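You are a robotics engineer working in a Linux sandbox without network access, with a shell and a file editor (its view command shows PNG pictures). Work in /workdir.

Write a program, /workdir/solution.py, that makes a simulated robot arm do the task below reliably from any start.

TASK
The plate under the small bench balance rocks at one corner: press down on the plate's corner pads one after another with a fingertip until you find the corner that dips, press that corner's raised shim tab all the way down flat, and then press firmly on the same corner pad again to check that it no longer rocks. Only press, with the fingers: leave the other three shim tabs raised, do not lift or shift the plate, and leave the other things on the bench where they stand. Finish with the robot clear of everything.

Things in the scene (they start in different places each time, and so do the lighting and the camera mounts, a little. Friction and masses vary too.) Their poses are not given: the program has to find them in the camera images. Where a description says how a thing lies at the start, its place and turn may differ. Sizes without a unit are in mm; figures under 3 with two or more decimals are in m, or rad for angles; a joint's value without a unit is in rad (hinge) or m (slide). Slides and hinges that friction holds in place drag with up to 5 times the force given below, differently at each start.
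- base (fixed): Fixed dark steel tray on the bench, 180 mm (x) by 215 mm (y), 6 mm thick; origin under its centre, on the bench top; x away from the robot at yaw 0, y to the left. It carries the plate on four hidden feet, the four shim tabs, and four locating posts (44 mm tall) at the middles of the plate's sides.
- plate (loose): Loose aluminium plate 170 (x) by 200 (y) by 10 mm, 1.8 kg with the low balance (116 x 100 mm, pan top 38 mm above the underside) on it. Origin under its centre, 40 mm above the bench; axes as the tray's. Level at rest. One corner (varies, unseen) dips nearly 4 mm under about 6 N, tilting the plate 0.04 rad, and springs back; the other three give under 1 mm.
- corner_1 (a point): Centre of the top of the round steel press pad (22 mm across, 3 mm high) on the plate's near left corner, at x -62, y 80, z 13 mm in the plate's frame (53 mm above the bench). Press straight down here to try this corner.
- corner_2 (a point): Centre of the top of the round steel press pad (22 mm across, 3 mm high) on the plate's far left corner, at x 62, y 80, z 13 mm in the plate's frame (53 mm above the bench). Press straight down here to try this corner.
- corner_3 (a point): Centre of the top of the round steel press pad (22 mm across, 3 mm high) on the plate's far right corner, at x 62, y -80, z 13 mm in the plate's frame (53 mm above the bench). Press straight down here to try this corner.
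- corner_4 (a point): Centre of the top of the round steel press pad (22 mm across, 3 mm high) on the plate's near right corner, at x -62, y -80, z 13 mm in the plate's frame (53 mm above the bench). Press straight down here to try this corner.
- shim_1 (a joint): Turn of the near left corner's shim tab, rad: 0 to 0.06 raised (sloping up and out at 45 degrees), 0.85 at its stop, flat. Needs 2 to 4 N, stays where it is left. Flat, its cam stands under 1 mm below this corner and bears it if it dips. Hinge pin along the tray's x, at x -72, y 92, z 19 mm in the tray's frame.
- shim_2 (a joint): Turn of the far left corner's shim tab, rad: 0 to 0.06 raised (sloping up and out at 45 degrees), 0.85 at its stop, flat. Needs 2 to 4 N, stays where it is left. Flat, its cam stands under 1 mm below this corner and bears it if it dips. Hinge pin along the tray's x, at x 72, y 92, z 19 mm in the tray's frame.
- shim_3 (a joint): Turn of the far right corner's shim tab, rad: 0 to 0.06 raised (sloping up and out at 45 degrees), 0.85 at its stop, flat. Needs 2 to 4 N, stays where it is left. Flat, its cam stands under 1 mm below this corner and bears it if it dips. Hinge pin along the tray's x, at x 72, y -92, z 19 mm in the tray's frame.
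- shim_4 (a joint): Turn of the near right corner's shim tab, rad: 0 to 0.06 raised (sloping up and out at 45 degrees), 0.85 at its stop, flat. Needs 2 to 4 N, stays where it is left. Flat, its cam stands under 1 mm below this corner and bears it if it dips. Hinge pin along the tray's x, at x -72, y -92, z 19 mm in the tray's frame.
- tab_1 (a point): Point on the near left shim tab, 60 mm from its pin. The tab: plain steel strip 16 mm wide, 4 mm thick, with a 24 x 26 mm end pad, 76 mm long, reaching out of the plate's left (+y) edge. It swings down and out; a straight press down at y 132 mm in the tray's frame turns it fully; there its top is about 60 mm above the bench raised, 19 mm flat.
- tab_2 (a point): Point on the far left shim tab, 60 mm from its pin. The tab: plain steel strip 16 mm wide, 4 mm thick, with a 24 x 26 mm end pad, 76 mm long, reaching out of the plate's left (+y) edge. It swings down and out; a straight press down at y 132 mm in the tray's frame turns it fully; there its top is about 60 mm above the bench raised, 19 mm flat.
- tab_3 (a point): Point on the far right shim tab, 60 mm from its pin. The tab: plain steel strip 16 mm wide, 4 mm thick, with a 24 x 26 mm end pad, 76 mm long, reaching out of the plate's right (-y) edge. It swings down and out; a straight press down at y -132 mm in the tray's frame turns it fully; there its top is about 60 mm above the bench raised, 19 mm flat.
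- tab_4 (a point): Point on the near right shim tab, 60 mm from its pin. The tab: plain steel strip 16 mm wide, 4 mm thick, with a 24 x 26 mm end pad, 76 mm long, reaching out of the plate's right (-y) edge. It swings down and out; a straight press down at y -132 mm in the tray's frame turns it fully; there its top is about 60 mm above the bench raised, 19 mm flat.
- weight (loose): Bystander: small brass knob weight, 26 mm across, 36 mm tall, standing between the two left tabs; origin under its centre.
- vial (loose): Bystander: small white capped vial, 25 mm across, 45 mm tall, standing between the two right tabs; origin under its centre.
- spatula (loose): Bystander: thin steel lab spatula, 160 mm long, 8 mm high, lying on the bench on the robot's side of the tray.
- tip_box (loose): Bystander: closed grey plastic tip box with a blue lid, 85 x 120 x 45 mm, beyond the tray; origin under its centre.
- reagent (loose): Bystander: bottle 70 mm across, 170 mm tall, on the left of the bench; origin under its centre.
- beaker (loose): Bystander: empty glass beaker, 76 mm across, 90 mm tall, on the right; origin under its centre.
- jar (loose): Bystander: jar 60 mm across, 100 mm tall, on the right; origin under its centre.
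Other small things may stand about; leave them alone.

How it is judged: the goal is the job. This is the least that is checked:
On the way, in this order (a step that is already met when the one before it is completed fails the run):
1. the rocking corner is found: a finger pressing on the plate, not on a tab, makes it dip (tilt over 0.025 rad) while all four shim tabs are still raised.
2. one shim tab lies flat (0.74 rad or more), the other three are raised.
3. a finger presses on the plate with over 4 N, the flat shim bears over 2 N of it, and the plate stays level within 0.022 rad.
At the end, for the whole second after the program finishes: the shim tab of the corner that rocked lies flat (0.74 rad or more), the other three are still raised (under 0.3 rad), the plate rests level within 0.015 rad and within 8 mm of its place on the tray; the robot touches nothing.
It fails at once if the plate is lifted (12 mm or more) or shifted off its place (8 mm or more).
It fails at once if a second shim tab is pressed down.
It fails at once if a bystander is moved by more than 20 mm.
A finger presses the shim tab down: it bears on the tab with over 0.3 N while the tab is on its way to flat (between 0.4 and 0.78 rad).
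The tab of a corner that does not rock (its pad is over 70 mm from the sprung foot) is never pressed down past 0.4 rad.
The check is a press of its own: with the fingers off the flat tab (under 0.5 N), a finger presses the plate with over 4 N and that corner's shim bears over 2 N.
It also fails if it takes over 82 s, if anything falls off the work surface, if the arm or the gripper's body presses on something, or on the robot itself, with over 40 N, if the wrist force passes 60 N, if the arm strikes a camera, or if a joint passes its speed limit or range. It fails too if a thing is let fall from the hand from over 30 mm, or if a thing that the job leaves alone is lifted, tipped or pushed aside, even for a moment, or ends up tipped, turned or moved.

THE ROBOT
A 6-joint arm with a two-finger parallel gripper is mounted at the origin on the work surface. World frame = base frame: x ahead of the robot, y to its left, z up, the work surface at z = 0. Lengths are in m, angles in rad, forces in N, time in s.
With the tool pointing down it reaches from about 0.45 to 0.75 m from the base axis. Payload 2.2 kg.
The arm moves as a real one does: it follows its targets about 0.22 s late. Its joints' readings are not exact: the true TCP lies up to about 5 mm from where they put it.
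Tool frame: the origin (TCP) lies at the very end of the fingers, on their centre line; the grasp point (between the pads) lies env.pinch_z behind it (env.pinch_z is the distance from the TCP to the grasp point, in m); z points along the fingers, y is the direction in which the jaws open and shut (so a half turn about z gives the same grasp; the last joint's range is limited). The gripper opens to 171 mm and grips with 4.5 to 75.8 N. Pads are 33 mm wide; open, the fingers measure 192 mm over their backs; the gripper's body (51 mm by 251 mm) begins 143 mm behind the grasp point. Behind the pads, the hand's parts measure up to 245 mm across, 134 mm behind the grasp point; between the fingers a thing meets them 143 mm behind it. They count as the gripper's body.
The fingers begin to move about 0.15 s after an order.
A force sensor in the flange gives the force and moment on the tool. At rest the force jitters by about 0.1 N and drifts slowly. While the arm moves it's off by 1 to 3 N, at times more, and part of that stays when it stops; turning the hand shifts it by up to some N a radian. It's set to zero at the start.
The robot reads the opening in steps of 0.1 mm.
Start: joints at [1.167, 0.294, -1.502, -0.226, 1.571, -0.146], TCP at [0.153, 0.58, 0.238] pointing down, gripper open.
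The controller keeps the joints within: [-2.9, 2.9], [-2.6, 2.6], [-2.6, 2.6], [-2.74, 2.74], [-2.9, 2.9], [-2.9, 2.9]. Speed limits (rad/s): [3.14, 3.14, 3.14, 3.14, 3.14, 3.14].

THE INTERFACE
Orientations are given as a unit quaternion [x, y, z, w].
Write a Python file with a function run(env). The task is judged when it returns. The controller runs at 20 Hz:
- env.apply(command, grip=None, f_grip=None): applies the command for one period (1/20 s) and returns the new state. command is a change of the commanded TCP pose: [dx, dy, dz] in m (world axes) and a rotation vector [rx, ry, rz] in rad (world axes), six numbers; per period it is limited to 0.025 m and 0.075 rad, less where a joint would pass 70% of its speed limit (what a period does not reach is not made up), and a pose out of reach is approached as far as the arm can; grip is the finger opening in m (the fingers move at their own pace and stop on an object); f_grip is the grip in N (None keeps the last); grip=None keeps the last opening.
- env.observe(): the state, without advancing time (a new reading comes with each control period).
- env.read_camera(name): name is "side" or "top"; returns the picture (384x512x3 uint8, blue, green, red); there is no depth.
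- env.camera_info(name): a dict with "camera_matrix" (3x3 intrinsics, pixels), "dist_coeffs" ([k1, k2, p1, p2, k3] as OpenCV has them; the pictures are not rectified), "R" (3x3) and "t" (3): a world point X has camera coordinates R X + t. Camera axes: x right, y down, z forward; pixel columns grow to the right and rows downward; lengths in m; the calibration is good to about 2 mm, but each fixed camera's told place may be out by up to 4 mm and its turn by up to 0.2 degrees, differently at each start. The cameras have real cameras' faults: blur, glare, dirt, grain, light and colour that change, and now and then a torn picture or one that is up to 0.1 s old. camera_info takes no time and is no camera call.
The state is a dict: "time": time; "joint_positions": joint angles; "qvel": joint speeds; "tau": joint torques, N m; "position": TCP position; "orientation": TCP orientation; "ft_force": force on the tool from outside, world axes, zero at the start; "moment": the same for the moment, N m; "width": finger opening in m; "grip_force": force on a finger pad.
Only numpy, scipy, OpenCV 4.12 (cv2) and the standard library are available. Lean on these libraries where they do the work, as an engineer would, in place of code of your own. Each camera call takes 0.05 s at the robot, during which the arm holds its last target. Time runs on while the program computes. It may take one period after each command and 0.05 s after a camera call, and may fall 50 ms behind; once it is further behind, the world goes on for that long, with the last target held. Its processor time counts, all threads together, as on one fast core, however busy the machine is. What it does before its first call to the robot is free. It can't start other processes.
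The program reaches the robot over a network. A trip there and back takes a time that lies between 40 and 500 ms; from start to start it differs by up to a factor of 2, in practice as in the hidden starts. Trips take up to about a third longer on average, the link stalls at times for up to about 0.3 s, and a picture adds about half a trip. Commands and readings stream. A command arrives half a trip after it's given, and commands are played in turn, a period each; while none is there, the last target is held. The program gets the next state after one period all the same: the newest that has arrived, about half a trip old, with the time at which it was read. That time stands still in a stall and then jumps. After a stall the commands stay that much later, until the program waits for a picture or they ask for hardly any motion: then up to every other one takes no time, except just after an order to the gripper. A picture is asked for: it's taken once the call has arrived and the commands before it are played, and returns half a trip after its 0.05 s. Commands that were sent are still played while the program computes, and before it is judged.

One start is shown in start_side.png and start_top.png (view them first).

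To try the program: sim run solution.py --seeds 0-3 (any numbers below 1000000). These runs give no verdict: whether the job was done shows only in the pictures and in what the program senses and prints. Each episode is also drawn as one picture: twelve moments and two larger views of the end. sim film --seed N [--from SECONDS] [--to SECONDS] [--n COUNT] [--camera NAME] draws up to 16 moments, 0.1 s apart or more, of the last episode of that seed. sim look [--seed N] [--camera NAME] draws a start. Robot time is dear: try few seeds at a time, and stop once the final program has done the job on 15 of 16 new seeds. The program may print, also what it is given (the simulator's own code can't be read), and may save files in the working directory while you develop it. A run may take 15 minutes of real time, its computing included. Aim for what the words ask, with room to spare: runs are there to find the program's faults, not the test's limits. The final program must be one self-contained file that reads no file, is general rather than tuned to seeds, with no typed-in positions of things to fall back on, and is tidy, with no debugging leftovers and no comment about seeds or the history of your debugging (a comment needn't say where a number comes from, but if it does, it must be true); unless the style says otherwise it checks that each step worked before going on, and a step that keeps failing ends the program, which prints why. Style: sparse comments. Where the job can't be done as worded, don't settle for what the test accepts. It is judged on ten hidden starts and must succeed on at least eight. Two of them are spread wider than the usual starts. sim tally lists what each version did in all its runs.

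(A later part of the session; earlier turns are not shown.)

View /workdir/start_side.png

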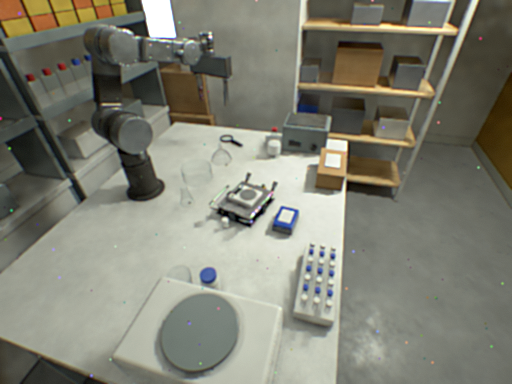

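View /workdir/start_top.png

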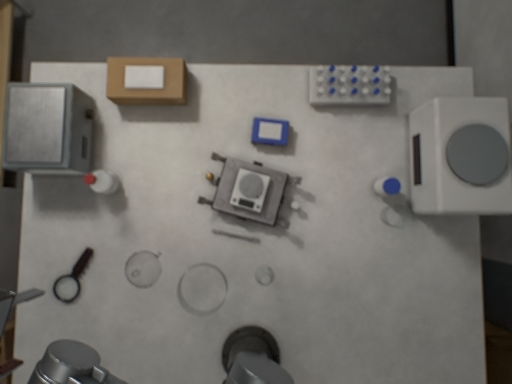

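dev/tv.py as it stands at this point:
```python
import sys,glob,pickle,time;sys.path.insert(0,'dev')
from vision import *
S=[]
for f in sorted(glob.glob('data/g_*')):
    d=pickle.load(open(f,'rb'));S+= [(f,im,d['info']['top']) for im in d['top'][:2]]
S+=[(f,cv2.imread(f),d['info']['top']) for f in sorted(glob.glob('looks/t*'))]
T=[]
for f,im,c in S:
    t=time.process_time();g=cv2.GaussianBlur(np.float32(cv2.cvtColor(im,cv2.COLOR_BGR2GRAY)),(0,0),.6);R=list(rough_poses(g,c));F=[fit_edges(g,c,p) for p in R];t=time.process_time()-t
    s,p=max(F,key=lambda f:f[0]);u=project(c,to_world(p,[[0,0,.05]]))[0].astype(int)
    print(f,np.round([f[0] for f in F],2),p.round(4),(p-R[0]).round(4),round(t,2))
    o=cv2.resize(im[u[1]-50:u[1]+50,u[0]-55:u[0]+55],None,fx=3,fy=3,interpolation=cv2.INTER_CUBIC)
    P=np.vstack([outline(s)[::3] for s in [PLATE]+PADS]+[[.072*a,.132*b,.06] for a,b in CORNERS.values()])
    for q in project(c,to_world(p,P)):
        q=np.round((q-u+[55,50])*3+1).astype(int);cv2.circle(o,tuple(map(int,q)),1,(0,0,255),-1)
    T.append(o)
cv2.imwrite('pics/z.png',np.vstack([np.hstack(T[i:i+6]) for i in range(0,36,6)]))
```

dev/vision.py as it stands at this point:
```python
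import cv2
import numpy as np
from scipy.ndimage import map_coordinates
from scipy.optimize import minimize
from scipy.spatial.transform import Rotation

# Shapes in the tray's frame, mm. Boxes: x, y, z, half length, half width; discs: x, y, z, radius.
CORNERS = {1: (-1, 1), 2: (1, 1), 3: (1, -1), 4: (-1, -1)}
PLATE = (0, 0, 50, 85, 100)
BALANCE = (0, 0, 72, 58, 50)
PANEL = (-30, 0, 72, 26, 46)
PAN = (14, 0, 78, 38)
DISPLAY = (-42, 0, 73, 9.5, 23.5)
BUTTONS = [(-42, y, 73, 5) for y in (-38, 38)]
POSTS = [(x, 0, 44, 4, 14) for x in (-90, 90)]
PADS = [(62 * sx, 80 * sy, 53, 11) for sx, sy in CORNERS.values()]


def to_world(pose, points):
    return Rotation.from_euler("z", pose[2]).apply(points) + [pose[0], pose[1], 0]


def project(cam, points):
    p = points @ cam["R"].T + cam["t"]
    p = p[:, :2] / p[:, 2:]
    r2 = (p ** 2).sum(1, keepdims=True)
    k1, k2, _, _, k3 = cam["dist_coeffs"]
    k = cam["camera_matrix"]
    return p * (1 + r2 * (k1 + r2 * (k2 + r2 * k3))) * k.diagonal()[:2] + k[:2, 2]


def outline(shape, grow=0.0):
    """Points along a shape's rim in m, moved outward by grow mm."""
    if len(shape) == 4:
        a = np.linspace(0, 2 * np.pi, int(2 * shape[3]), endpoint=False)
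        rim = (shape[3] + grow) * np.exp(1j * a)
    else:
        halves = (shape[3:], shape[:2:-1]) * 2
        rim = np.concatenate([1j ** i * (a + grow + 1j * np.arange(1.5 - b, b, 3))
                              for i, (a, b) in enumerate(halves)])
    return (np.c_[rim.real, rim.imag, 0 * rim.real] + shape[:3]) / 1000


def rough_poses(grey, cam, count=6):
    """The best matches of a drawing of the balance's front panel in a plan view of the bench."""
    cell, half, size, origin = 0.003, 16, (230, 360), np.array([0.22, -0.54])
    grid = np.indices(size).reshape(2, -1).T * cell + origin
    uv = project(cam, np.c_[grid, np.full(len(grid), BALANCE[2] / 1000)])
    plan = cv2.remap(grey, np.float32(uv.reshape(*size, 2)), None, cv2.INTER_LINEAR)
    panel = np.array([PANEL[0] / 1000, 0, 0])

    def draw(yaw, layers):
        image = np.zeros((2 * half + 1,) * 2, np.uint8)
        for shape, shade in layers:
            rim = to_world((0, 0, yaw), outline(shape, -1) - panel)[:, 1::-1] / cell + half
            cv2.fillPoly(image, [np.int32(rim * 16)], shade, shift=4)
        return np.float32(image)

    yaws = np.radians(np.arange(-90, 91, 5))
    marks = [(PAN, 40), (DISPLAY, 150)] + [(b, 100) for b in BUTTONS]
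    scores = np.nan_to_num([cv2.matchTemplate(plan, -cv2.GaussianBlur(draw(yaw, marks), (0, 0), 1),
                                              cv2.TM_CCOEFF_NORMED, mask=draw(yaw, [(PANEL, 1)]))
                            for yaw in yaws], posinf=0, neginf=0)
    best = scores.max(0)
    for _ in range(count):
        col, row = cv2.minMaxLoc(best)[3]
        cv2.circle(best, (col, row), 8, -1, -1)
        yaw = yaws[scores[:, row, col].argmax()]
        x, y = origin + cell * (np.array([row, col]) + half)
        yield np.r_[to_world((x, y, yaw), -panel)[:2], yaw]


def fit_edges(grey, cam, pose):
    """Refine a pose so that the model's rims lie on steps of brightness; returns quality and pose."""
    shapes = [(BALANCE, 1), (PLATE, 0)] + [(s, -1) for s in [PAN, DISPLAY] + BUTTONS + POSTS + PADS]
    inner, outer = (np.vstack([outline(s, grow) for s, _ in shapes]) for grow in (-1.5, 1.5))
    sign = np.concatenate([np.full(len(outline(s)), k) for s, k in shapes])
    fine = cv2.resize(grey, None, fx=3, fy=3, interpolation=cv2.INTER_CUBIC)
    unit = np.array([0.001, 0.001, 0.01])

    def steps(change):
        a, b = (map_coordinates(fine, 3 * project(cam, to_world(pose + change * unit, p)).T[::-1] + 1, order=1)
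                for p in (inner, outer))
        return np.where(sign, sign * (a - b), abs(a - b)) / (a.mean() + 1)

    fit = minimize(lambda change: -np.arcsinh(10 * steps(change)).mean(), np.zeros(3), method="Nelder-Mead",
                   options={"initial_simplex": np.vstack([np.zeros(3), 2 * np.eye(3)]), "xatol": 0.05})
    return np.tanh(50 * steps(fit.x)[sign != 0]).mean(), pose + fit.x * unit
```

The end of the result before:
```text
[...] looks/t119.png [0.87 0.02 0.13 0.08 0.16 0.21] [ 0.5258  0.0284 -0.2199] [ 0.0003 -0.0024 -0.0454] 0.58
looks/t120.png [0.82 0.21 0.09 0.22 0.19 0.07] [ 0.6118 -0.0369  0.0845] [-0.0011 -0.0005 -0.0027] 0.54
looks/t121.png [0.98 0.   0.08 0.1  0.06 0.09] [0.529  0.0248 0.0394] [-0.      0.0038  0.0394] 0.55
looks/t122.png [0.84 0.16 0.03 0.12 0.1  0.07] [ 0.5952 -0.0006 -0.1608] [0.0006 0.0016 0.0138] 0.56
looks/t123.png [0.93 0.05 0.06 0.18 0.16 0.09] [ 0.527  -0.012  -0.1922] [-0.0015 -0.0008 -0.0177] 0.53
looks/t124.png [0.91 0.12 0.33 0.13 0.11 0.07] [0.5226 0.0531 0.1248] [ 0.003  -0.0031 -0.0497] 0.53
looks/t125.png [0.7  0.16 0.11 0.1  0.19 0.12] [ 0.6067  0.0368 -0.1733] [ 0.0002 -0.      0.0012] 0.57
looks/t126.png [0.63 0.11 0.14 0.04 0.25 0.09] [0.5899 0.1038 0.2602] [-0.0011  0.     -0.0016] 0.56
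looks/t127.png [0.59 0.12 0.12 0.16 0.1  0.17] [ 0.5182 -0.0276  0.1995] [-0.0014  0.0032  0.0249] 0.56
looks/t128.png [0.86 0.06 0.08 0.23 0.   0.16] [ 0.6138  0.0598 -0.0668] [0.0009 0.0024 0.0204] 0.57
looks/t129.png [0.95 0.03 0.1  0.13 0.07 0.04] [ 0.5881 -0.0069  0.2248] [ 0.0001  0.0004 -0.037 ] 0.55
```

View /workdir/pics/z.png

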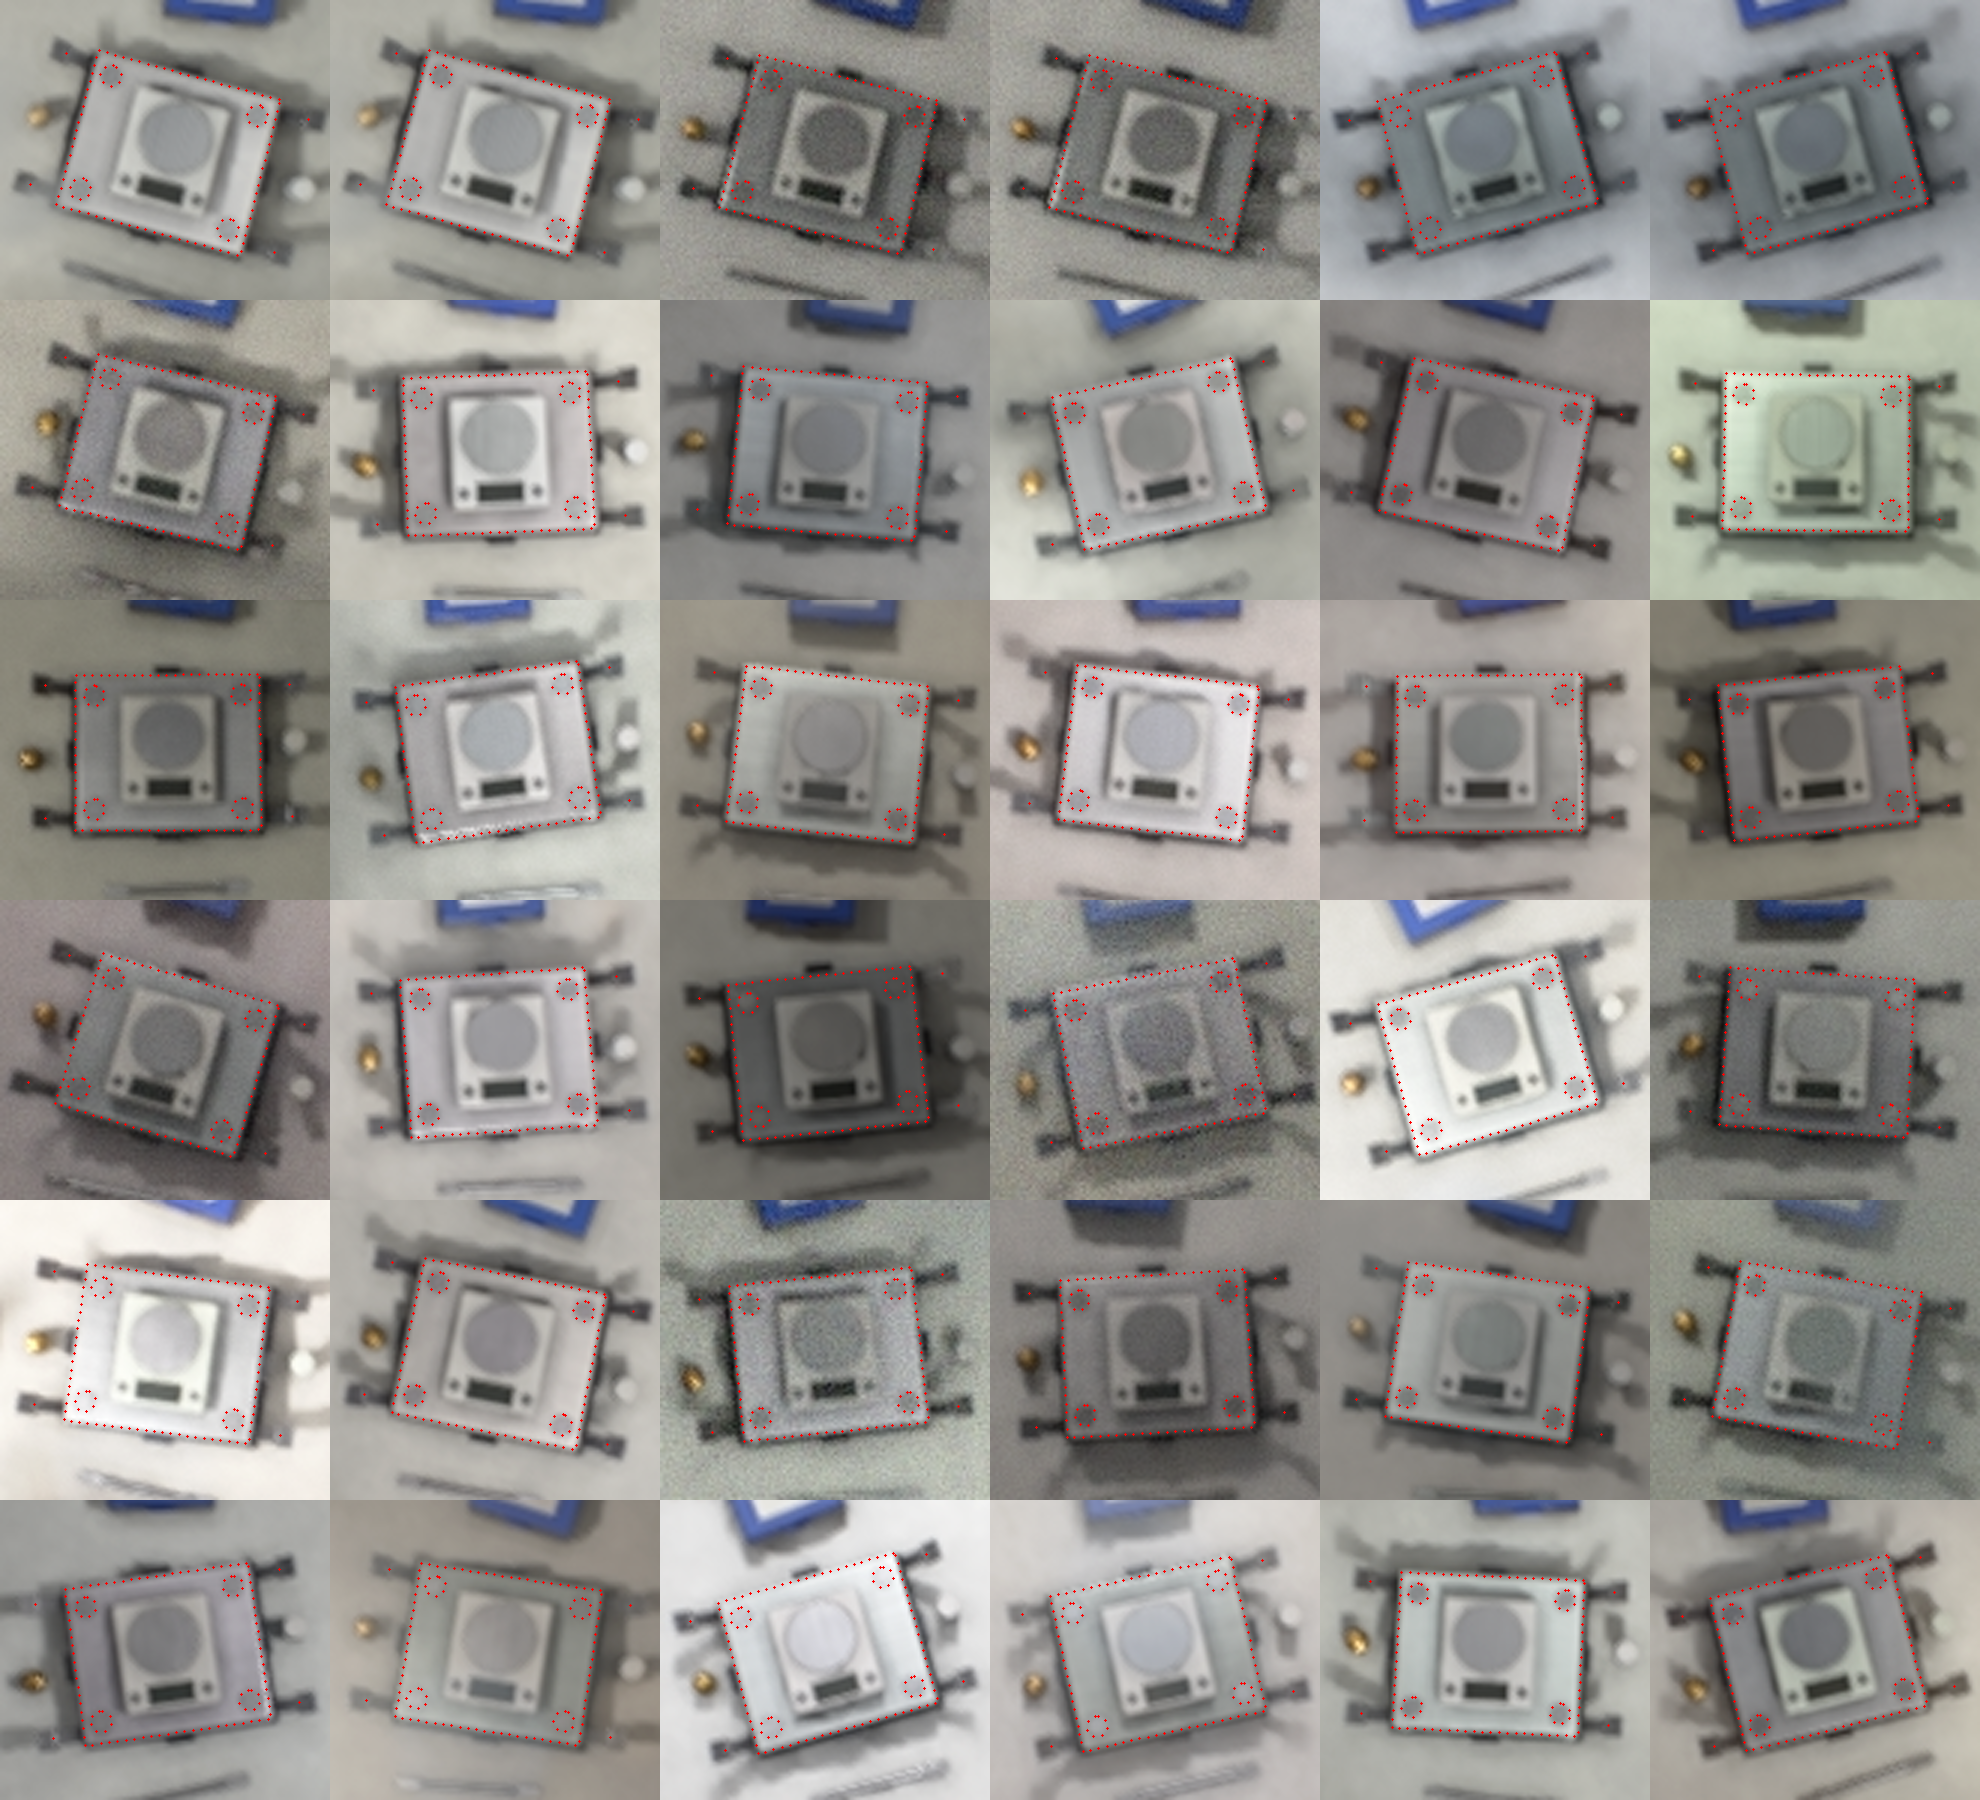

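```bash
cd /workdir; sed -i 's/(BALANCE, 1), (PLATE, 0)/(BALANCE, 0), (PLATE, 0)/' dev/vision.py; python3 dev/tv.py | cut -c1-85 | awk 'NR%3==0'
cat dev/vision.py > dev/e1.py; cat >> dev/e1.py <<'E'
import pickle
def run(env):
    cam=env.camera_info('top');g=cv2.GaussianBlur(np.float32(cv2.cvtColor(env.read_camera('top'),cv2.COLOR_BGR2GRAY)),(0,0),.6)
    q,pose=max((fit_edges(g,cam,p) for p in rough_poses(g,cam)),key=lambda f:f[0]);print(q,pose)
    s=env.observe();cmd=s['position'].copy();log=[];tag=['']
    def step(d,r=(0,0,0)):
        nonlocal s,cmd
        s=env.apply(np.r_[d,r],grip=0.,f_grip=30);cmd=cmd+d;log.append(dict(s,cmd=cmd,tag=tag[0]))
    Rg=Rotation.from_euler('xz',[np.pi,pose[2]+np.pi/2])
    def move(d,T,r=np.zeros(3)):
        u=np.linspace(0,1,int(T*20)+1)
        for k in np.diff(u*u*(3-2*u)): step(d*k,r*k)
    def wait(T): move(np.zeros(3),T)
    rot=lambda:(Rg*Rotation.from_quat(s['orientation']).inv()).as_rotvec()
    move(np.array([.4,.35,.25])-cmd,1.8,rot())
    ims=[]
    for k,(a,b) in CORNERS.items():
        tag[0]='m';p=to_world(pose,[.062*a,.08*b,.11]);move(p-cmd,1.6);p[2]=.066;move(p-cmd,.8);wait(.8)
        print(k,s['position']-p,rot(),s['joint_positions'].round(2));move(p-s['position'],.4,rot());wait(.8);print(s['position']-p,rot())
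        tag[0]=k;wait(.3);f0=s['ft_force'][2]
        while s['ft_force'][2]-f0<9 and s['position'][2]>.04: step(np.array([0,0,-.00015]))
        wait(.8);ims.append([env.read_camera(n) for n in('top','side')])
        for i in range(30): step(np.array([0,0,.00025]))
        tag[0]='m';move(np.array([0,0,.05]),.7)
    pickle.dump((log,ims,pose,env.camera_info('side')),open('/workdir/data/e1.pkl','wb'))
E
sim run dev/e1.py --seeds 0
cat > dev/p1.py <<'E'
import pickle,numpy as np
log,ims,pose,c=pickle.load(open('data/e1.pkl','rb'))
for k in(1,2,3,4):
    print(k)
    for s in [s for s in log if s['tag']==k][::3]: print('%.2f c%.2f'%(s['time'],s['cmd'][2]*1e3),(s['position']*1e3).round(2),s['ft_force'].round(1),s['moment'].round(2))
E
python3 dev/p1.py; python3 -c "import matplotlib"
```

```text
data/g_23235.pkl [0.98 0.13 0.1  0.27 0.14 0.22] [ 0.5322 -0.046  -0.2334] [0.0012 0.
data/g_9913.pkl [0.8  0.18 0.16 0.14 0.05 0.13] [0.5298 0.1276 0.2533] [-0.0012 -0.00
looks/t102.png [0.98 0.17 0.23 0.14 0.07 0.07] [ 0.5032  0.0237 -0.1091] [-0.0017 -0.
looks/t105.png [0.79 0.08 0.33 0.15 0.21 0.17] [ 0.6204 -0.019  -0.0335] [ 0.0014 -0.
looks/t108.png [0.75 0.32 0.1  0.22 0.09 0.23] [ 0.5666 -0.0228 -0.1323] [0.0021 0.00
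looks/t111.png [0.93 0.11 0.33 0.19 0.3  0.14] [ 0.6    -0.0329  0.0882] [0.0021 0.00
looks/t114.png [0.56 0.12 0.19 0.2  0.3  0.3 ] [ 0.5988 -0.0846  0.0827] [0.0008 0.00
looks/t117.png [0.37 0.07 0.18 0.15 0.09 0.1 ] [ 0.5213 -0.0988 -0.0856] [-0.0017 -0.
looks/t120.png [0.9  0.24 0.27 0.33 0.17 0.19] [ 0.6122 -0.0369  0.0837] [-0.0006 -0.
looks/t123.png [0.92 0.15 0.26 0.17 0.08 0.12] [ 0.527  -0.0119 -0.1923] [-0.0015 -0.
looks/t126.png [0.66 0.19 0.13 0.12 0.22 0.17] [0.5901 0.1038 0.2601] [-0.0009  0.   
looks/t129.png [ 0.94  0.09 -0.08  0.13  0.14  0.07] [ 0.5889 -0.0067  0.2239] [ 0.00
seed 0: ran (61.83 s, 0.57 s of it while the program computed)
  peaks (forces smoothed over 0.04 s; joint_speed as a share of its limit): {'wrist_N': 41.17, 'joint_speed': 0.26}
  printed:
    0.9373275543085811 [ 0.52834984 -0.1433833  -0.27410481]
    1 [0.00113613 0.00223296 0.00613895] [-1.21895143e-02  6.11833729e-03 -9.48652358e-05] [-0.28  0.3  -2.21 -0.94  1.58 -1.58]
    [-1.39765271e-04 -1.95186956e-05 -1.97507912e-04] [ 2.79546901e-05 -3.98894370e-04  1.35830564e-05]
    2 [0.00109331 0.00220481 0.00614704] [ 1.00621427e-04 -1.08408533e-04  2.46764473e-05] [-0.27  0.59 -1.72 -0.73  1.57 -1.57]
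    [-1.07676261e-04  1.65275304e-05 -2.01911061e-04] [ 2.49911665e-05 -3.52130159e-04  2.48399603e-06]
    3 [0.00115261 0.00213216 0.00635809] [ 2.21178138e-04  1.80982608e-04 -3.85570796e-06] [-0.54  0.58 -1.73 -0.74  1.57 -1.83]
    [-1.87526294e-04  6.58522463e-05 -4.15979529e-04] [-1.39460281e-04 -5.79866865e-04 -1.68434818e-05]
    4 [0.00106165 0.00210169 0.00613469] [ 2.47417602e-05 -2.22146490e-04  5.60755180e-05] [-0.6   0.29 -2.21 -0.93  1.57 -1.9 ]
    [-9.57674890e-05  6.76471255e-05 -1.54978690e-04] [-6.47451292e-05 -3.48025034e-04 -8.12783892e-05]
seed 0 drawn, picture: /workdir/pics/film_4_0.png
1 run
1
7.04 c59.86 [490.17 -49.62  65.79] [-0.5  0.9  0. ] [0.02 0.02 0.  ]
7.19 c59.86 [490.15 -49.61  65.76] [-0.3  0.7  0.1] [ 0.02  0.03 -0.  ]
7.34 c59.71 [490.14 -49.61  65.74] [-0.4  0.5 -0.2] [ 0.02  0.02 -0.01]
7.48 c59.26 [490.14 -49.61  65.73] [-0.2  0.9 -0.2] [ 0.01  0.02 -0.  ]
7.64 c58.81 [490.18 -49.61  65.7 ] [-0.1  0.9 -0.1] [ 0.02  0.01 -0.  ]
7.78 c58.36 [490.15 -49.6   65.38] [-0.   1.1 -0.3] [ 0.03 -0.   -0.01]
7.94 c57.91 [490.13 -49.6   64.9 ] [ 0.1  0.9 -0.1] [ 0.01 -0.01 -0.  ]
8.08 c57.46 [490.14 -49.6   64.48] [ 0.5  0.8 -0.1] [ 0.02 -0.01  0.  ]
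8.24 c57.01 [490.14 -49.6   64.02] [-0.1  0.4  0.4] [ 0.01  0.01 -0.01]
8.38 c56.56 [490.15 -49.6   63.6 ] [-0.5  0.4  0.4] [0.   0.01 0.  ]
8.53 c56.11 [490.14 -49.6   63.15] [-0.1  0.6  0.2] [0.01 0.01 0.  ]
8.68 c55.66 [490.14 -49.6   62.7 ] [-0.4  0.1 -0.2] [-0.    0.01  0.  ]
8.84 c55.21 [490.14 -49.61  62.23] [-0.2  0.3  0.1] [0.   0.01 0.  ]
8.98 c54.76 [490.14 -49.61  61.8 ] [-0.6 -0.2  0.5] [-0.01  0.02  0.01]
9.14 c54.31 [490.15 -49.61  61.33] [-0.4  0.2  0.3] [-0.    0.02  0.01]
9.29 c53.86 [490.15 -49.61  60.88] [-0.  -0.2  0.1] [-0.01  0.02  0.01]
9.44 c53.41 [490.14 -49.6   60.42] [-0.6  0.2  0.6] [0.   0.02 0.01]
9.58 c52.96 [490.15 -49.6   60.  ] [-0.3 -0.2 -0. ] [-0.01  0.03  0.01]
9.74 c52.51 [490.13 -49.6   59.56] [-0.8 -0.4 -0. ] [-0.02  0.01 -0.  ]
9.89 c52.06 [490.16 -49.61  59.18] [-0.7 -0.8  0.2] [-0.02  0.02  0.01]
10.04 c51.61 [490.14 -49.6   58.72] [-0.8 -0.4  0.4] [-0.02  0.02  0.01]
10.19 c51.16 [490.14 -49.61  58.27] [0.2 0.4 0.6] [-0.01  0.01 -0.01]
10.33 c50.71 [490.14 -49.6   57.84] [ 0.2 -0.2  0. ] [-0.01  0.   -0.  ]
10.49 c50.26 [490.14 -49.61  57.37] [-0.2 -0.1 -0.1] [-0.    0.02 -0.  ]
10.64 c49.81 [490.14 -49.61  56.92] [-0.2 -0.4  0.1] [0.   0.01 0.  ]
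10.79 c49.36 [490.15 -49.61  56.48] [-0.6 -0.1  0.3] [-0.01  0.02 -0.  ]
10.93 c48.91 [490.14 -49.61  56.05] [-0.1  0.  -0. ] [0.   0.02 0.  ]
11.08 c48.46 [490.14 -49.61  55.6 ] [-0.1 -0.1 -0.5] [ 0.    0.01 -0.01]
11.24 c48.01 [490.14 -49.61  55.13] [-0.4  0.1 -0.8] [-0.01  0.02  0.  ]
11.39 c47.56 [490.15 -49.6   54.68] [-0.8  0.  -0.1] [0.01 0.03 0.  ]
11.54 c47.11 [490.14 -49.6   54.22] [-0.5  0.2 -0.7] [0.   0.02 0.  ]
11.69 c46.66 [490.14 -49.6   53.78] [-0.7  0.1  0.1] [-0.01  0.01  0.  ]
11.83 c46.21 [490.14 -49.6   53.34] [-0.2  0.1 -0.5] [ 0.   -0.   -0.01]
11.99 c45.76 [490.14 -49.6   52.88] [ 0.4  0.3 -0.3] [-0.01 -0.   -0.01]
12.13 c45.31 [490.15 -49.61  52.46] [ 0.1  0.1 -0.7] [-0.01 -0.   -0.  ]
12.28 c44.86 [490.13 -49.6   51.99] [-0.1  0.3 -0.4] [ 0.01  0.01 -0.  ]
12.43 c44.41 [490.15 -49.6   51.56] [-0.5  0.7 -0.1] [ 0.01  0.01 -0.  ]
12.59 c43.96 [490.14 -49.6   51.08] [-0.2  0.9 -0.2] [ 0.02  0.   -0.  ]
12.74 c43.51 [490.14 -49.6   50.62] [0.1 0.4 0.2] [ 0.02  0.   -0.  ]
12.88 c43.06 [490.18 -49.61  50.38] [-4.4  1.9  7. ] [ 0.39  1.39 -0.02]
13.04 c42.91 [490.24 -49.61  50.3 ] [-11.1   3.4  16.8] [ 0.88  3.41 -0.04]
13.19 c42.91 [490.29 -49.62  50.22] [-17.2   5.2  25.3] [ 1.33  5.27 -0.06]
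13.33 c42.91 [490.32 -49.63  50.16] [-22.    5.9  31.1] [ 1.62  6.53 -0.08]
13.48 c42.91 [490.34 -49.63  50.15] [-23.4   6.4  32.8] [ 1.7   6.89 -0.09]
13.64 c42.91 [490.34 -49.63  50.15] [-23.4   5.9  33. ] [ 1.72  6.96 -0.08]
14.38 c43.16 [490.33 -49.63  50.14] [-23.7   6.3  33.7] [ 1.72  6.98 -0.09]
14.53 c43.91 [490.34 -49.63  50.14] [-23.9   6.2  33.7] [ 1.72  6.98 -0.09]
14.68 c44.66 [490.34 -49.63  50.14] [-23.6   6.2  33.3] [ 1.73  6.98 -0.08]
14.82 c45.41 [490.31 -49.63  50.19] [-19.5   5.   28.2] [ 1.41  5.74 -0.07]
14.97 c46.16 [490.2  -49.61  50.32] [-7.5  1.7 13. ] [ 0.53  2.19 -0.03]
15.12 c46.91 [489.99 -49.55  50.45] [ 0.2 -0.   1.3] [-0.07 -0.23 -0.01]
15.28 c47.66 [489.19 -49.23  50.64] [-0.1 -0.2 -0.3] [-0.    0.03  0.01]
15.42 c48.41 [489.82 -49.32  52.  ] [-1.1 -0.3 -0.2] [-0.01  0.02  0.01]
15.56 c49.16 [489.97 -49.45  52.91] [-0.5 -0.8 -0.4] [-0.02  0.01  0.01]
15.72 c49.91 [490.05 -49.55  53.8 ] [ 0.8  0.5 -0.3] [ 0.01 -0.02  0.  ]
2
20.98 c59.85 [609.58 -83.15  65.79] [ 0.4  0.3 -0.4] [ 0.01 -0.    0.  ]
21.11 c59.85 [609.56 -83.15  65.75] [0.3 0.  0.1] [ 0.01 -0.   -0.  ]
21.27 c59.70 [609.55 -83.16  65.73] [0.4 0.6 0. ] [ 0.01  0.   -0.  ]
21.43 c59.25 [609.54 -83.16  65.73] [ 0.5  0.6 -0.1] [ 0.01 -0.   -0.01]
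21.57 c58.80 [609.56 -83.17  65.7 ] [ 0.5  0.5 -0.1] [ 0.01 -0.01  0.01]
21.73 c58.35 [609.55 -83.16  65.38] [0.4 0.4 0. ] [ 0.01  0.   -0.01]
21.88 c57.90 [609.53 -83.15  64.93] [ 0.1  0.1 -0.5] [ 0.01  0.   -0.01]
22.02 c57.45 [609.54 -83.16  64.5 ] [0.1 0.6 0.1] [ 0.01  0.01 -0.  ]
22.15 c57.00 [609.54 -83.16  64.13] [-0.4  0.7 -0.3] [ 0.01  0.   -0.  ]
22.15 c56.55 [609.54 -83.16  64.13] [-0.4  0.7 -0.3] [ 0.01  0.   -0.  ]
22.48 c56.10 [609.52 -83.13  63.19] [ 0.5  0.7 -0.1] [ 0.03  0.01 -0.01]
22.62 c55.65 [609.58 -83.14  63.01] [ 0.1  0.2 -0.1] [ 0.01  0.   -0.  ]
22.77 c55.20 [609.56 -83.14  62.64] [-0.   0.4  0.1] [ 0.02 -0.01 -0.01]
22.93 c54.75 [609.54 -83.13  62.15] [0.2 0.9 0.3] [ 0.02 -0.01  0.  ]
23.07 c54.30 [609.55 -83.14  61.71] [ 0.1 -0.4  0.5] [-0.01  0.    0.01]
23.23 c53.85 [609.55 -83.14  61.26] [-0.7  0.8  0.1] [ 0.01  0.01 -0.  ]
23.37 c53.40 [609.55 -83.14  60.84] [-0.   0.5  0.4] [0.01 0.02 0.  ]
23.52 c52.95 [609.54 -83.14  60.36] [-0.3  0.6  0.2] [ 0.01  0.01 -0.  ]
23.67 c52.50 [609.55 -83.14  59.95] [-0.7 -0.2 -0.3] [-0.01  0.01  0.01]
23.81 c52.05 [609.55 -83.14  59.52] [-0.3 -0.  -0. ] [-0.01  0.01  0.  ]
23.96 c51.60 [609.55 -83.14  59.06] [ 0.3  0.5 -0.5] [-0.01  0.01  0.  ]
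24.06 c51.15 [609.55 -83.14  58.77] [-0.2 -0.  -1. ] [-0.01  0.01 -0.  ]
24.06 c50.70 [609.55 -83.14  58.77] [-0.2 -0.  -1. ] [-0.01  0.01 -0.  ]
24.42 c50.25 [609.54 -83.14  57.68] [ 0.1 -0.3  0.2] [-0.02  0.    0.  ]
24.56 c49.80 [609.55 -83.13  57.36] [-0.3  0.2  0. ] [0.   0.01 0.01]
24.73 c49.35 [609.56 -83.14  56.92] [-1.4  0.6  0.2] [ 0.01  0.03 -0.01]
24.87 c48.90 [609.55 -83.13  56.49] [-0.7  0.3 -0.2] [ 0.01  0.03 -0.  ]
25.02 c48.45 [609.55 -83.14  56.04] [-0.5  0.4  0.1] [-0.    0.02 -0.  ]
25.18 c48.00 [609.55 -83.14  55.57] [-0.4  0.  -0.3] [-0.    0.01  0.  ]
25.32 c47.55 [609.55 -83.14  55.11] [-0.7  0.7 -0.1] [0.02 0.03 0.  ]
25.48 c47.10 [609.55 -83.14  54.67] [ 0.1  0.5 -0.3] [-0.    0.01  0.  ]
25.62 c46.65 [609.54 -83.14  54.23] [ 0.1 -0.1 -0.1] [ 0.    0.01 -0.  ]
25.77 c46.20 [609.55 -83.13  53.76] [-0.2  0.5  0.8] [ 0.    0.03 -0.  ]
25.92 c45.75 [609.55 -83.14  53.34] [-0.2  0.3  0.2] [0.01 0.02 0.  ]
26.07 c45.30 [609.55 -83.14  52.87] [0.1 0.1 0.8] [ 0.01  0.01 -0.01]
26.23 c44.85 [609.55 -83.14  52.41] [-0.3 -0.   0.5] [-0.01  0.02  0.  ]
26.38 c44.40 [609.55 -83.14  51.97] [-0.1 -0.3  0.2] [-0.01  0.03  0.  ]
26.51 c43.95 [609.55 -83.14  51.57] [-0.5 -0.2  0.2] [-0.01  0.04  0.  ]
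26.68 c43.50 [609.54 -83.14  51.06] [-0.6 -0.1 -0.3] [-0.02  0.03  0.01]
26.82 c43.05 [609.55 -83.14  50.65] [-0.3 -0.6  0. ] [-0.02  0.02  0.01]
26.92 c42.60 [609.54 -83.14  50.34] [-0.4 -0.4 -0.3] [-0.03  0.02  0.  ]
26.92 c42.15 [609.54 -83.14  50.34] [-0.4 -0.4 -0.3] [-0.03  0.02  0.  ]
27.27 c41.70 [609.63 -83.17  49.91] [-8.6  2.3 10.7] [ 0.62  2.55 -0.02]
27.41 c41.70 [609.67 -83.18  49.85] [-12.7   2.8  15.9] [ 0.91  3.76 -0.03]
27.57 c41.70 [609.75 -83.22  49.79] [-16.8   4.   21.2] [ 1.2   5.02 -0.04]
27.73 c41.70 [610.2  -83.47  49.79] [-16.1   3.8  20.7] [ 1.12  4.67 -0.07]
27.88 c41.70 [610.25 -83.5   49.76] [-18.3   4.   23.5] [ 1.16  5.32 -0.07]
28.02 c41.70 [610.26 -83.51  49.75] [-18.7   4.2  23.7] [ 1.19  5.47 -0.07]
28.98 c42.20 [610.26 -83.51  49.74] [-19.    4.7  23.9] [ 1.24  5.52 -0.08]
29.12 c42.95 [610.27 -83.51  49.75] [-18.8   4.5  24.2] [ 1.24  5.52 -0.08]
29.27 c43.70 [610.26 -83.51  49.74] [-18.8   4.2  24.1] [ 1.23  5.52 -0.07]
29.43 c44.45 [610.22 -83.48  49.79] [-16.4   4.   21.4] [ 1.07  4.76 -0.06]
29.57 c45.20 [610.1  -83.43  49.88] [-8.9  1.9 12.3] [ 0.53  2.49 -0.04]
29.73 c45.95 [610.03 -83.4   49.98] [-0.4  0.2  3.4] [-0.05  0.08 -0.01]
29.87 c46.70 [609.43 -83.2   50.01] [0.5 0.1 1. ] [-0.09 -0.26 -0.01]
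30.02 c47.45 [608.55 -82.91  50.22] [-0.3  0.7 -0.1] [ 0.01  0.01 -0.  ]
30.15 c48.20 [609.16 -83.09  51.55] [-0.3  0.2  0.5] [ 0.01  0.   -0.01]
30.15 c48.95 [609.16 -83.09  51.55] [-0.3  0.2  0.5] [ 0.01  0.   -0.01]
3
35.52 c59.64 [ 566.19 -237.12   65.57] [-0.1  0.1 -0.3] [-0.  0.  0.]
35.67 c59.64 [ 566.17 -237.11   65.54] [-0.  -0.1 -0.5] [-0.01  0.01 -0.  ]
35.83 c59.49 [ 566.17 -237.12   65.53] [-0.4  0.4 -0.8] [ 0.    0.01 -0.  ]
35.98 c59.04 [ 566.16 -237.12   65.52] [-0.2 -0.3 -0.5] [-0.    0.01  0.  ]
36.12 c58.59 [ 566.19 -237.13   65.48] [-0.  -0.1 -0.3] [ 0.    0.02 -0.01]
36.27 c58.14 [ 566.15 -237.12   65.11] [ 0.2  0.5 -0.1] [ 0.01 -0.    0.  ]
36.42 c57.69 [ 566.15 -237.12   64.67] [-0.8  0.2 -0.5] [0.   0.02 0.  ]
36.58 c57.24 [ 566.16 -237.12   64.25] [-0.5  0.6 -0.3] [ 0.01  0.01 -0.01]
36.73 c56.79 [ 566.16 -237.13   63.8 ] [-0.6  0.3 -0.4] [ 0.01  0.02 -0.01]
36.88 c56.34 [ 566.16 -237.12   63.36] [-0.6  0.1  0.1] [0.01 0.01 0.  ]
37.02 c55.89 [ 566.16 -237.12   62.9 ] [ 0.1  0.6 -0.3] [ 0.01  0.01 -0.01]
37.16 c55.44 [ 566.16 -237.11   62.5 ] [-0.2  0.4  0.4] [ 0.02  0.02 -0.  ]
37.33 c54.99 [ 566.17 -237.1    62.01] [ 0.1 -0.6  0.1] [-0.01  0.    0.  ]
37.48 c54.54 [ 566.17 -237.1    61.56] [ 0.5 -0.4  0.1] [-0.01 -0.01  0.  ]
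37.62 c54.09 [ 566.17 -237.1    61.12] [ 0.3 -0.5 -0.1] [-0.02 -0.01  0.01]
37.77 c53.64 [ 566.17 -237.1    60.66] [-0.3 -0.6  0.5] [-0.02  0.02  0.  ]
37.92 c53.19 [ 566.17 -237.1    60.21] [-0.  -0.6  0.3] [ 0.  0. -0.]
38.08 c52.74 [ 566.17 -237.1    59.75] [-0.6  0.4  0.3] [-0.    0.01  0.01]
38.23 c52.29 [ 566.18 -237.08   59.31] [-0.4 -0.6  0.3] [-0.02  0.    0.  ]
38.37 c51.84 [ 566.18 -237.08   58.88] [ 0.8 -0.6  0.4] [-0.01 -0.01  0.01]
38.52 c51.39 [ 566.18 -237.09   58.41] [0.6 0.1 0.2] [-0.   -0.01 -0.  ]
38.67 c50.94 [ 566.18 -237.08   57.96] [ 0.   0.6 -0.3] [0.02 0.   0.01]
38.83 c50.49 [ 566.18 -237.08   57.51] [ 0.2  0.3 -0.5] [-0.01 -0.   -0.  ]
38.96 c50.04 [ 566.18 -237.08   57.1 ] [0.8 0.7 0. ] [ 0.01 -0.   -0.  ]
39.12 c49.59 [ 566.18 -237.08   56.64] [-0.2  1.  -0.1] [ 0.03  0.01 -0.01]
39.27 c49.14 [ 566.18 -237.08   56.18] [-0.4  0.9 -0.3] [0.02 0.02 0.  ]
39.42 c48.69 [ 566.19 -237.08   55.71] [-0.2  0.5  0.3] [ 0.03  0.   -0.  ]
39.58 c48.24 [ 566.18 -237.08   55.26] [ 0.3  1.1 -0.4] [ 0.03  0.01 -0.01]
39.73 c47.79 [ 566.18 -237.08   54.81] [0.2 0.8 0.3] [ 0.03  0.   -0.  ]
39.88 c47.34 [ 566.18 -237.08   54.36] [-0.1  1.   0.2] [ 0.03  0.01 -0.01]
40.01 c46.89 [ 566.18 -237.08   53.96] [-0.1  0.6 -0. ] [ 0.02 -0.01 -0.01]
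40.17 c46.44 [ 566.18 -237.08   53.45] [0.1 0.8 0.3] [ 0.02  0.01 -0.  ]
40.32 c45.99 [ 566.18 -237.08   53.03] [-0.3  0.1 -0.2] [ 0.01  0.01 -0.01]
40.47 c45.54 [ 566.19 -237.09   52.59] [0.1 1.2 0. ] [ 0.02  0.01 -0.01]
40.62 c45.09 [ 566.18 -237.08   52.11] [ 0.1  1.2 -0.2] [ 0.02  0.   -0.  ]
40.77 c44.64 [ 566.18 -237.07   51.66] [-0.2  0.9  0.5] [ 0.03  0.02 -0.01]
40.92 c44.19 [ 566.18 -237.08   51.21] [-1.1  0.9  0. ] [ 0.03  0.04 -0.  ]
41.08 c43.74 [ 566.18 -237.08   50.75] [-0.7  0.8  0.3] [ 0.04  0.03 -0.01]
41.22 c43.29 [ 566.18 -237.08   50.33] [-0.2  0.4 -0.2] [ 0.01 -0.   -0.01]
41.37 c42.84 [ 566.2  -237.1    49.97] [-1.5  1.3  1.5] [ 0.26  0.42 -0.01]
41.52 c42.39 [ 566.25 -237.14   49.62] [-2.1  1.6  2.7] [ 0.31  0.59 -0.  ]
41.67 c41.94 [ 566.29 -237.18   49.17] [-2.3  1.5  3. ] [ 0.34  0.64 -0.  ]
41.81 c41.49 [ 566.33 -237.23   48.79] [-2.5  1.7  3.1] [0.31 0.62 0.  ]
41.98 c41.04 [ 566.37 -237.27   48.32] [-1.6  1.   3.6] [0.26 0.56 0.01]
42.12 c40.59 [ 566.4 -237.3   47.9] [-1.4  0.8  4. ] [ 0.21  0.5  -0.  ]
42.27 c40.14 [ 566.43 -237.34   47.48] [-1.2  0.3  4.1] [0.16 0.42 0.01]
42.42 c39.69 [ 566.46 -237.38   47.09] [-1.3  0.1  4.1] [0.1  0.32 0.01]
42.58 c39.24 [ 566.47 -237.41   46.64] [-0.9 -0.   5.2] [0.03 0.23 0.01]
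42.72 c38.79 [ 566.52 -237.45   46.32] [-1.2  0.6  6.6] [0.17 0.47 0.  ]
42.87 c38.49 [ 566.6  -237.49   46.17] [-3.4  2.3 10.6] [0.59 1.23 0.01]
43.02 c38.49 [ 566.68 -237.54   46.04] [-6.7  3.5 14.2] [1.01 2.   0.03]
43.16 c38.49 [ 566.75 -237.57   45.92] [-8.5  4.6 17.2] [1.35 2.6  0.02]
43.33 c38.49 [ 566.77 -237.59   45.89] [-9.2  4.8 17.7] [1.48 2.82 0.01]
43.48 c38.49 [ 566.78 -237.59   45.88] [-9.6  5.2 18.6] [1.51 2.87 0.01]
43.62 c38.49 [ 566.78 -237.59   45.88] [-9.8  5.3 18.5] [1.51 2.89 0.02]
44.36 c39.24 [ 566.79 -237.59   45.89] [-9.5  4.8 18.3] [1.52 2.89 0.01]
44.51 c39.99 [ 566.78 -237.59   45.88] [-9.6  5.1 18.2] [1.51 2.89 0.02]
44.65 c40.74 [ 566.78 -237.59   45.88] [-9.7  4.7 18.3] [1.52 2.89 0.01]
44.81 c41.49 [ 566.7  -237.54   46.02] [-6.   2.9 14.1] [0.9  1.79 0.02]
44.96 c42.24 [ 566.58 -237.48   46.26] [-0.9  0.2  7.6] [0.11 0.35 0.  ]
45.11 c42.99 [ 566.48 -237.42   46.66] [ 1.1 -1.3  4.6] [-0.3  -0.38 -0.  ]
45.25 c43.74 [ 566.41 -237.35   47.3 ] [ 2.  -1.3  4.1] [-0.36 -0.53 -0.01]
45.40 c44.49 [ 566.34 -237.26   48.31] [ 1.8 -1.4  4.5] [-0.36 -0.59 -0.01]
45.55 c45.24 [ 566.28 -237.17   49.16] [ 2.1 -1.8  3.4] [-0.41 -0.72 -0.  ]
45.69 c45.99 [ 566.1  -237.04   49.72] [ 1.7 -1.5  3.1] [-0.38 -0.7  -0.01]
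4
50.73 c59.87 [ 446.91 -203.55   65.85] [-0.3  0.4 -0.2] [ 0.01 -0.   -0.01]
51.00 c59.87 [ 446.87 -203.54   65.76] [-0.1  0.2 -0. ] [ 0.01 -0.   -0.  ]
51.16 c59.72 [ 446.86 -203.54   65.75] [-0.2  0.4 -0.2] [0.01 0.01 0.  ]
51.31 c59.27 [ 446.86 -203.54   65.75] [-0.2  0.2 -0.4] [ 0.    0.01 -0.01]
51.46 c58.82 [ 446.9  -203.52   65.72] [-0.4  0.6 -0.6] [ 0.01  0.02 -0.  ]
51.60 c58.37 [ 446.88 -203.51   65.41] [ 0.4  0.5 -0.4] [ 0.01 -0.   -0.01]
51.75 c57.92 [ 446.87 -203.49   64.97] [ 0.2 -0.2 -0.4] [-0.01  0.   -0.  ]
51.90 c57.47 [ 446.88 -203.49   64.54] [-0.3 -0.  -0.7] [-0. -0.  0.]
52.06 c57.02 [ 446.88 -203.49   64.07] [-0.3  0.1 -0.6] [-0.02  0.01  0.01]
52.21 c56.57 [ 446.89 -203.5    63.63] [-0.5  0.  -1.1] [-0.01  0.01 -0.  ]
52.36 c56.12 [ 446.89 -203.5    63.18] [-0.5 -0.1 -1.3] [-0.02 -0.    0.01]
52.51 c55.67 [ 446.89 -203.5    62.73] [-0.1 -0.8 -0.6] [-0.02  0.01  0.  ]
52.66 c55.22 [ 446.9  -203.5    62.28] [ 0.1 -0.1 -1.2] [-0.02 -0.01 -0.  ]
52.81 c54.77 [ 446.89 -203.5    61.84] [ 0.2 -0.2 -0.7] [-0.02 -0.02 -0.  ]
52.95 c54.32 [ 446.89 -203.49   61.4 ] [ 0.3 -0.3 -0.4] [-0.01 -0.01 -0.  ]
53.11 c53.87 [ 446.89 -203.5    60.93] [-0.4  0.4  0.3] [0.   0.02 0.  ]
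53.26 c53.42 [ 446.9  -203.5    60.49] [ 0.3  0.2 -0. ] [ 0.01 -0.01 -0.  ]
53.40 c52.97 [ 446.9  -203.5    60.06] [ 0.1  0.2 -0.4] [0.01 0.01 0.01]
53.54 c52.52 [ 446.9  -203.5    59.64] [0.  0.3 0. ] [0.01 0.01 0.01]
53.70 c52.07 [ 446.89 -203.5    59.15] [-0.1  0.1 -0.2] [-0.02  0.01  0.  ]
53.86 c51.62 [ 446.9  -203.5    58.69] [-0.4 -0.2 -0.2] [-0.01  0.03  0.  ]
54.01 c51.17 [ 446.9  -203.5    58.24] [-0.4 -0.1 -0.1] [-0.01  0.01  0.01]
54.16 c50.72 [ 446.89 -203.49   57.78] [-0.2  0.2  0.6] [-0.    0.01  0.  ]
54.30 c50.27 [ 446.9  -203.5    57.36] [-0.   0.2  0.6] [ 0.02  0.02 -0.  ]
54.46 c49.82 [ 446.89 -203.5    56.88] [-0.2  0.9 -0. ] [ 0.03  0.02 -0.  ]
54.61 c49.37 [ 446.89 -203.49   56.43] [-0.1  0.6  0.3] [ 0.02  0.01 -0.  ]
54.75 c48.92 [ 446.89 -203.49   56.01] [-0.4  0.6  0.3] [ 0.02  0.01 -0.  ]
54.91 c48.47 [ 446.89 -203.5    55.53] [-0.4  0.9 -0.4] [ 0.03  0.02 -0.  ]
55.06 c48.02 [ 446.89 -203.5    55.08] [-1.1  0.7 -0.4] [ 0.02  0.02 -0.  ]
55.21 c47.57 [ 446.89 -203.5    54.63] [-0.1  0.5 -0.4] [ 0.01  0.02 -0.  ]
55.36 c47.12 [ 446.89 -203.5    54.18] [-0.4  0.5  0.1] [ 0.03  0.02 -0.  ]
55.51 c46.67 [ 446.89 -203.5    53.73] [-0.1  0.5  0. ] [ 0.02  0.   -0.  ]
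55.66 c46.22 [ 446.89 -203.49   53.28] [ 0.3  0.1 -0.2] [ 0.01  0.01 -0.  ]
55.81 c45.77 [ 446.89 -203.49   52.83] [-0.3  0.  -0.4] [-0.    0.01  0.  ]
55.96 c45.32 [ 446.89 -203.5    52.38] [-0.7  0.1 -0.6] [-0.01  0.01  0.01]
56.10 c44.87 [ 446.89 -203.5    51.96] [-0.2  0.1 -0.4] [-0.01  0.01  0.  ]
56.25 c44.42 [ 446.89 -203.49   51.5 ] [-0.4 -0.2 -0.7] [-0.    0.02 -0.  ]
56.40 c43.97 [ 446.89 -203.49   51.06] [-0.2 -0.1 -0.6] [-0.   -0.    0.01]
56.56 c43.52 [ 446.9  -203.49   50.59] [ 0.2 -0.   0.4] [ 0. -0. -0.]
56.71 c43.07 [ 446.94 -203.54   50.36] [-4.8  3.   8.3] [ 0.89  1.37 -0.01]
56.86 c42.92 [ 446.99 -203.58   50.28] [-10.8   6.5  17.2] [ 1.95  3.07 -0.03]
57.01 c42.92 [ 447.04 -203.61   50.2 ] [-16.5  10.4  26.6] [ 3.    4.72 -0.06]
57.15 c42.92 [ 447.07 -203.64   50.16] [-19.6  12.7  32. ] [ 3.64  5.72 -0.08]
57.31 c42.92 [ 447.08 -203.65   50.14] [-20.3  12.6  33.3] [ 3.81  5.99 -0.08]
57.45 c42.92 [ 447.41 -203.91   50.22] [-13.5   9.2  24.7] [ 2.55  4.03 -0.03]
58.21 c43.17 [ 447.42 -203.92   50.21] [-14.6   9.2  26.1] [ 2.72  4.32 -0.03]
58.36 c43.92 [ 447.42 -203.91   50.21] [-14.6   9.7  26.2] [ 2.73  4.33 -0.04]
58.51 c44.67 [ 447.42 -203.91   50.21] [-14.3   9.5  26.2] [ 2.73  4.31 -0.03]
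58.66 c45.42 [ 447.39 -203.9    50.26] [-10.7   7.4  20.6] [ 1.99  3.17 -0.02]
58.80 c46.17 [ 447.29 -203.82   50.38] [-1.9  1.3  6.6] [0.29 0.51 0.01]
58.97 c46.92 [ 446.74 -203.43   50.44] [ 0.2 -0.   1.1] [-0.14 -0.21 -0.01]
59.12 c47.67 [ 446.03 -202.92   50.68] [-0.2  0.1 -0.2] [0.   0.02 0.  ]
59.26 c48.42 [ 446.59 -203.31   52.03] [-0.1  0.1 -0.1] [-0. -0.  0.]
59.42 c49.17 [ 446.72 -203.41   53.02] [ 0.1  0.6 -0.5] [ 0.01 -0.02 -0.  ]
59.56 c49.92 [ 446.79 -203.46   53.81] [-0.3  0.4 -0.4] [0.02 0.01 0.01]
Traceback (most recent call last):
  File "<string>", line 1, in <module>
    import matplotlib
ModuleNotFoundError: No module named 'matplotlib'
```

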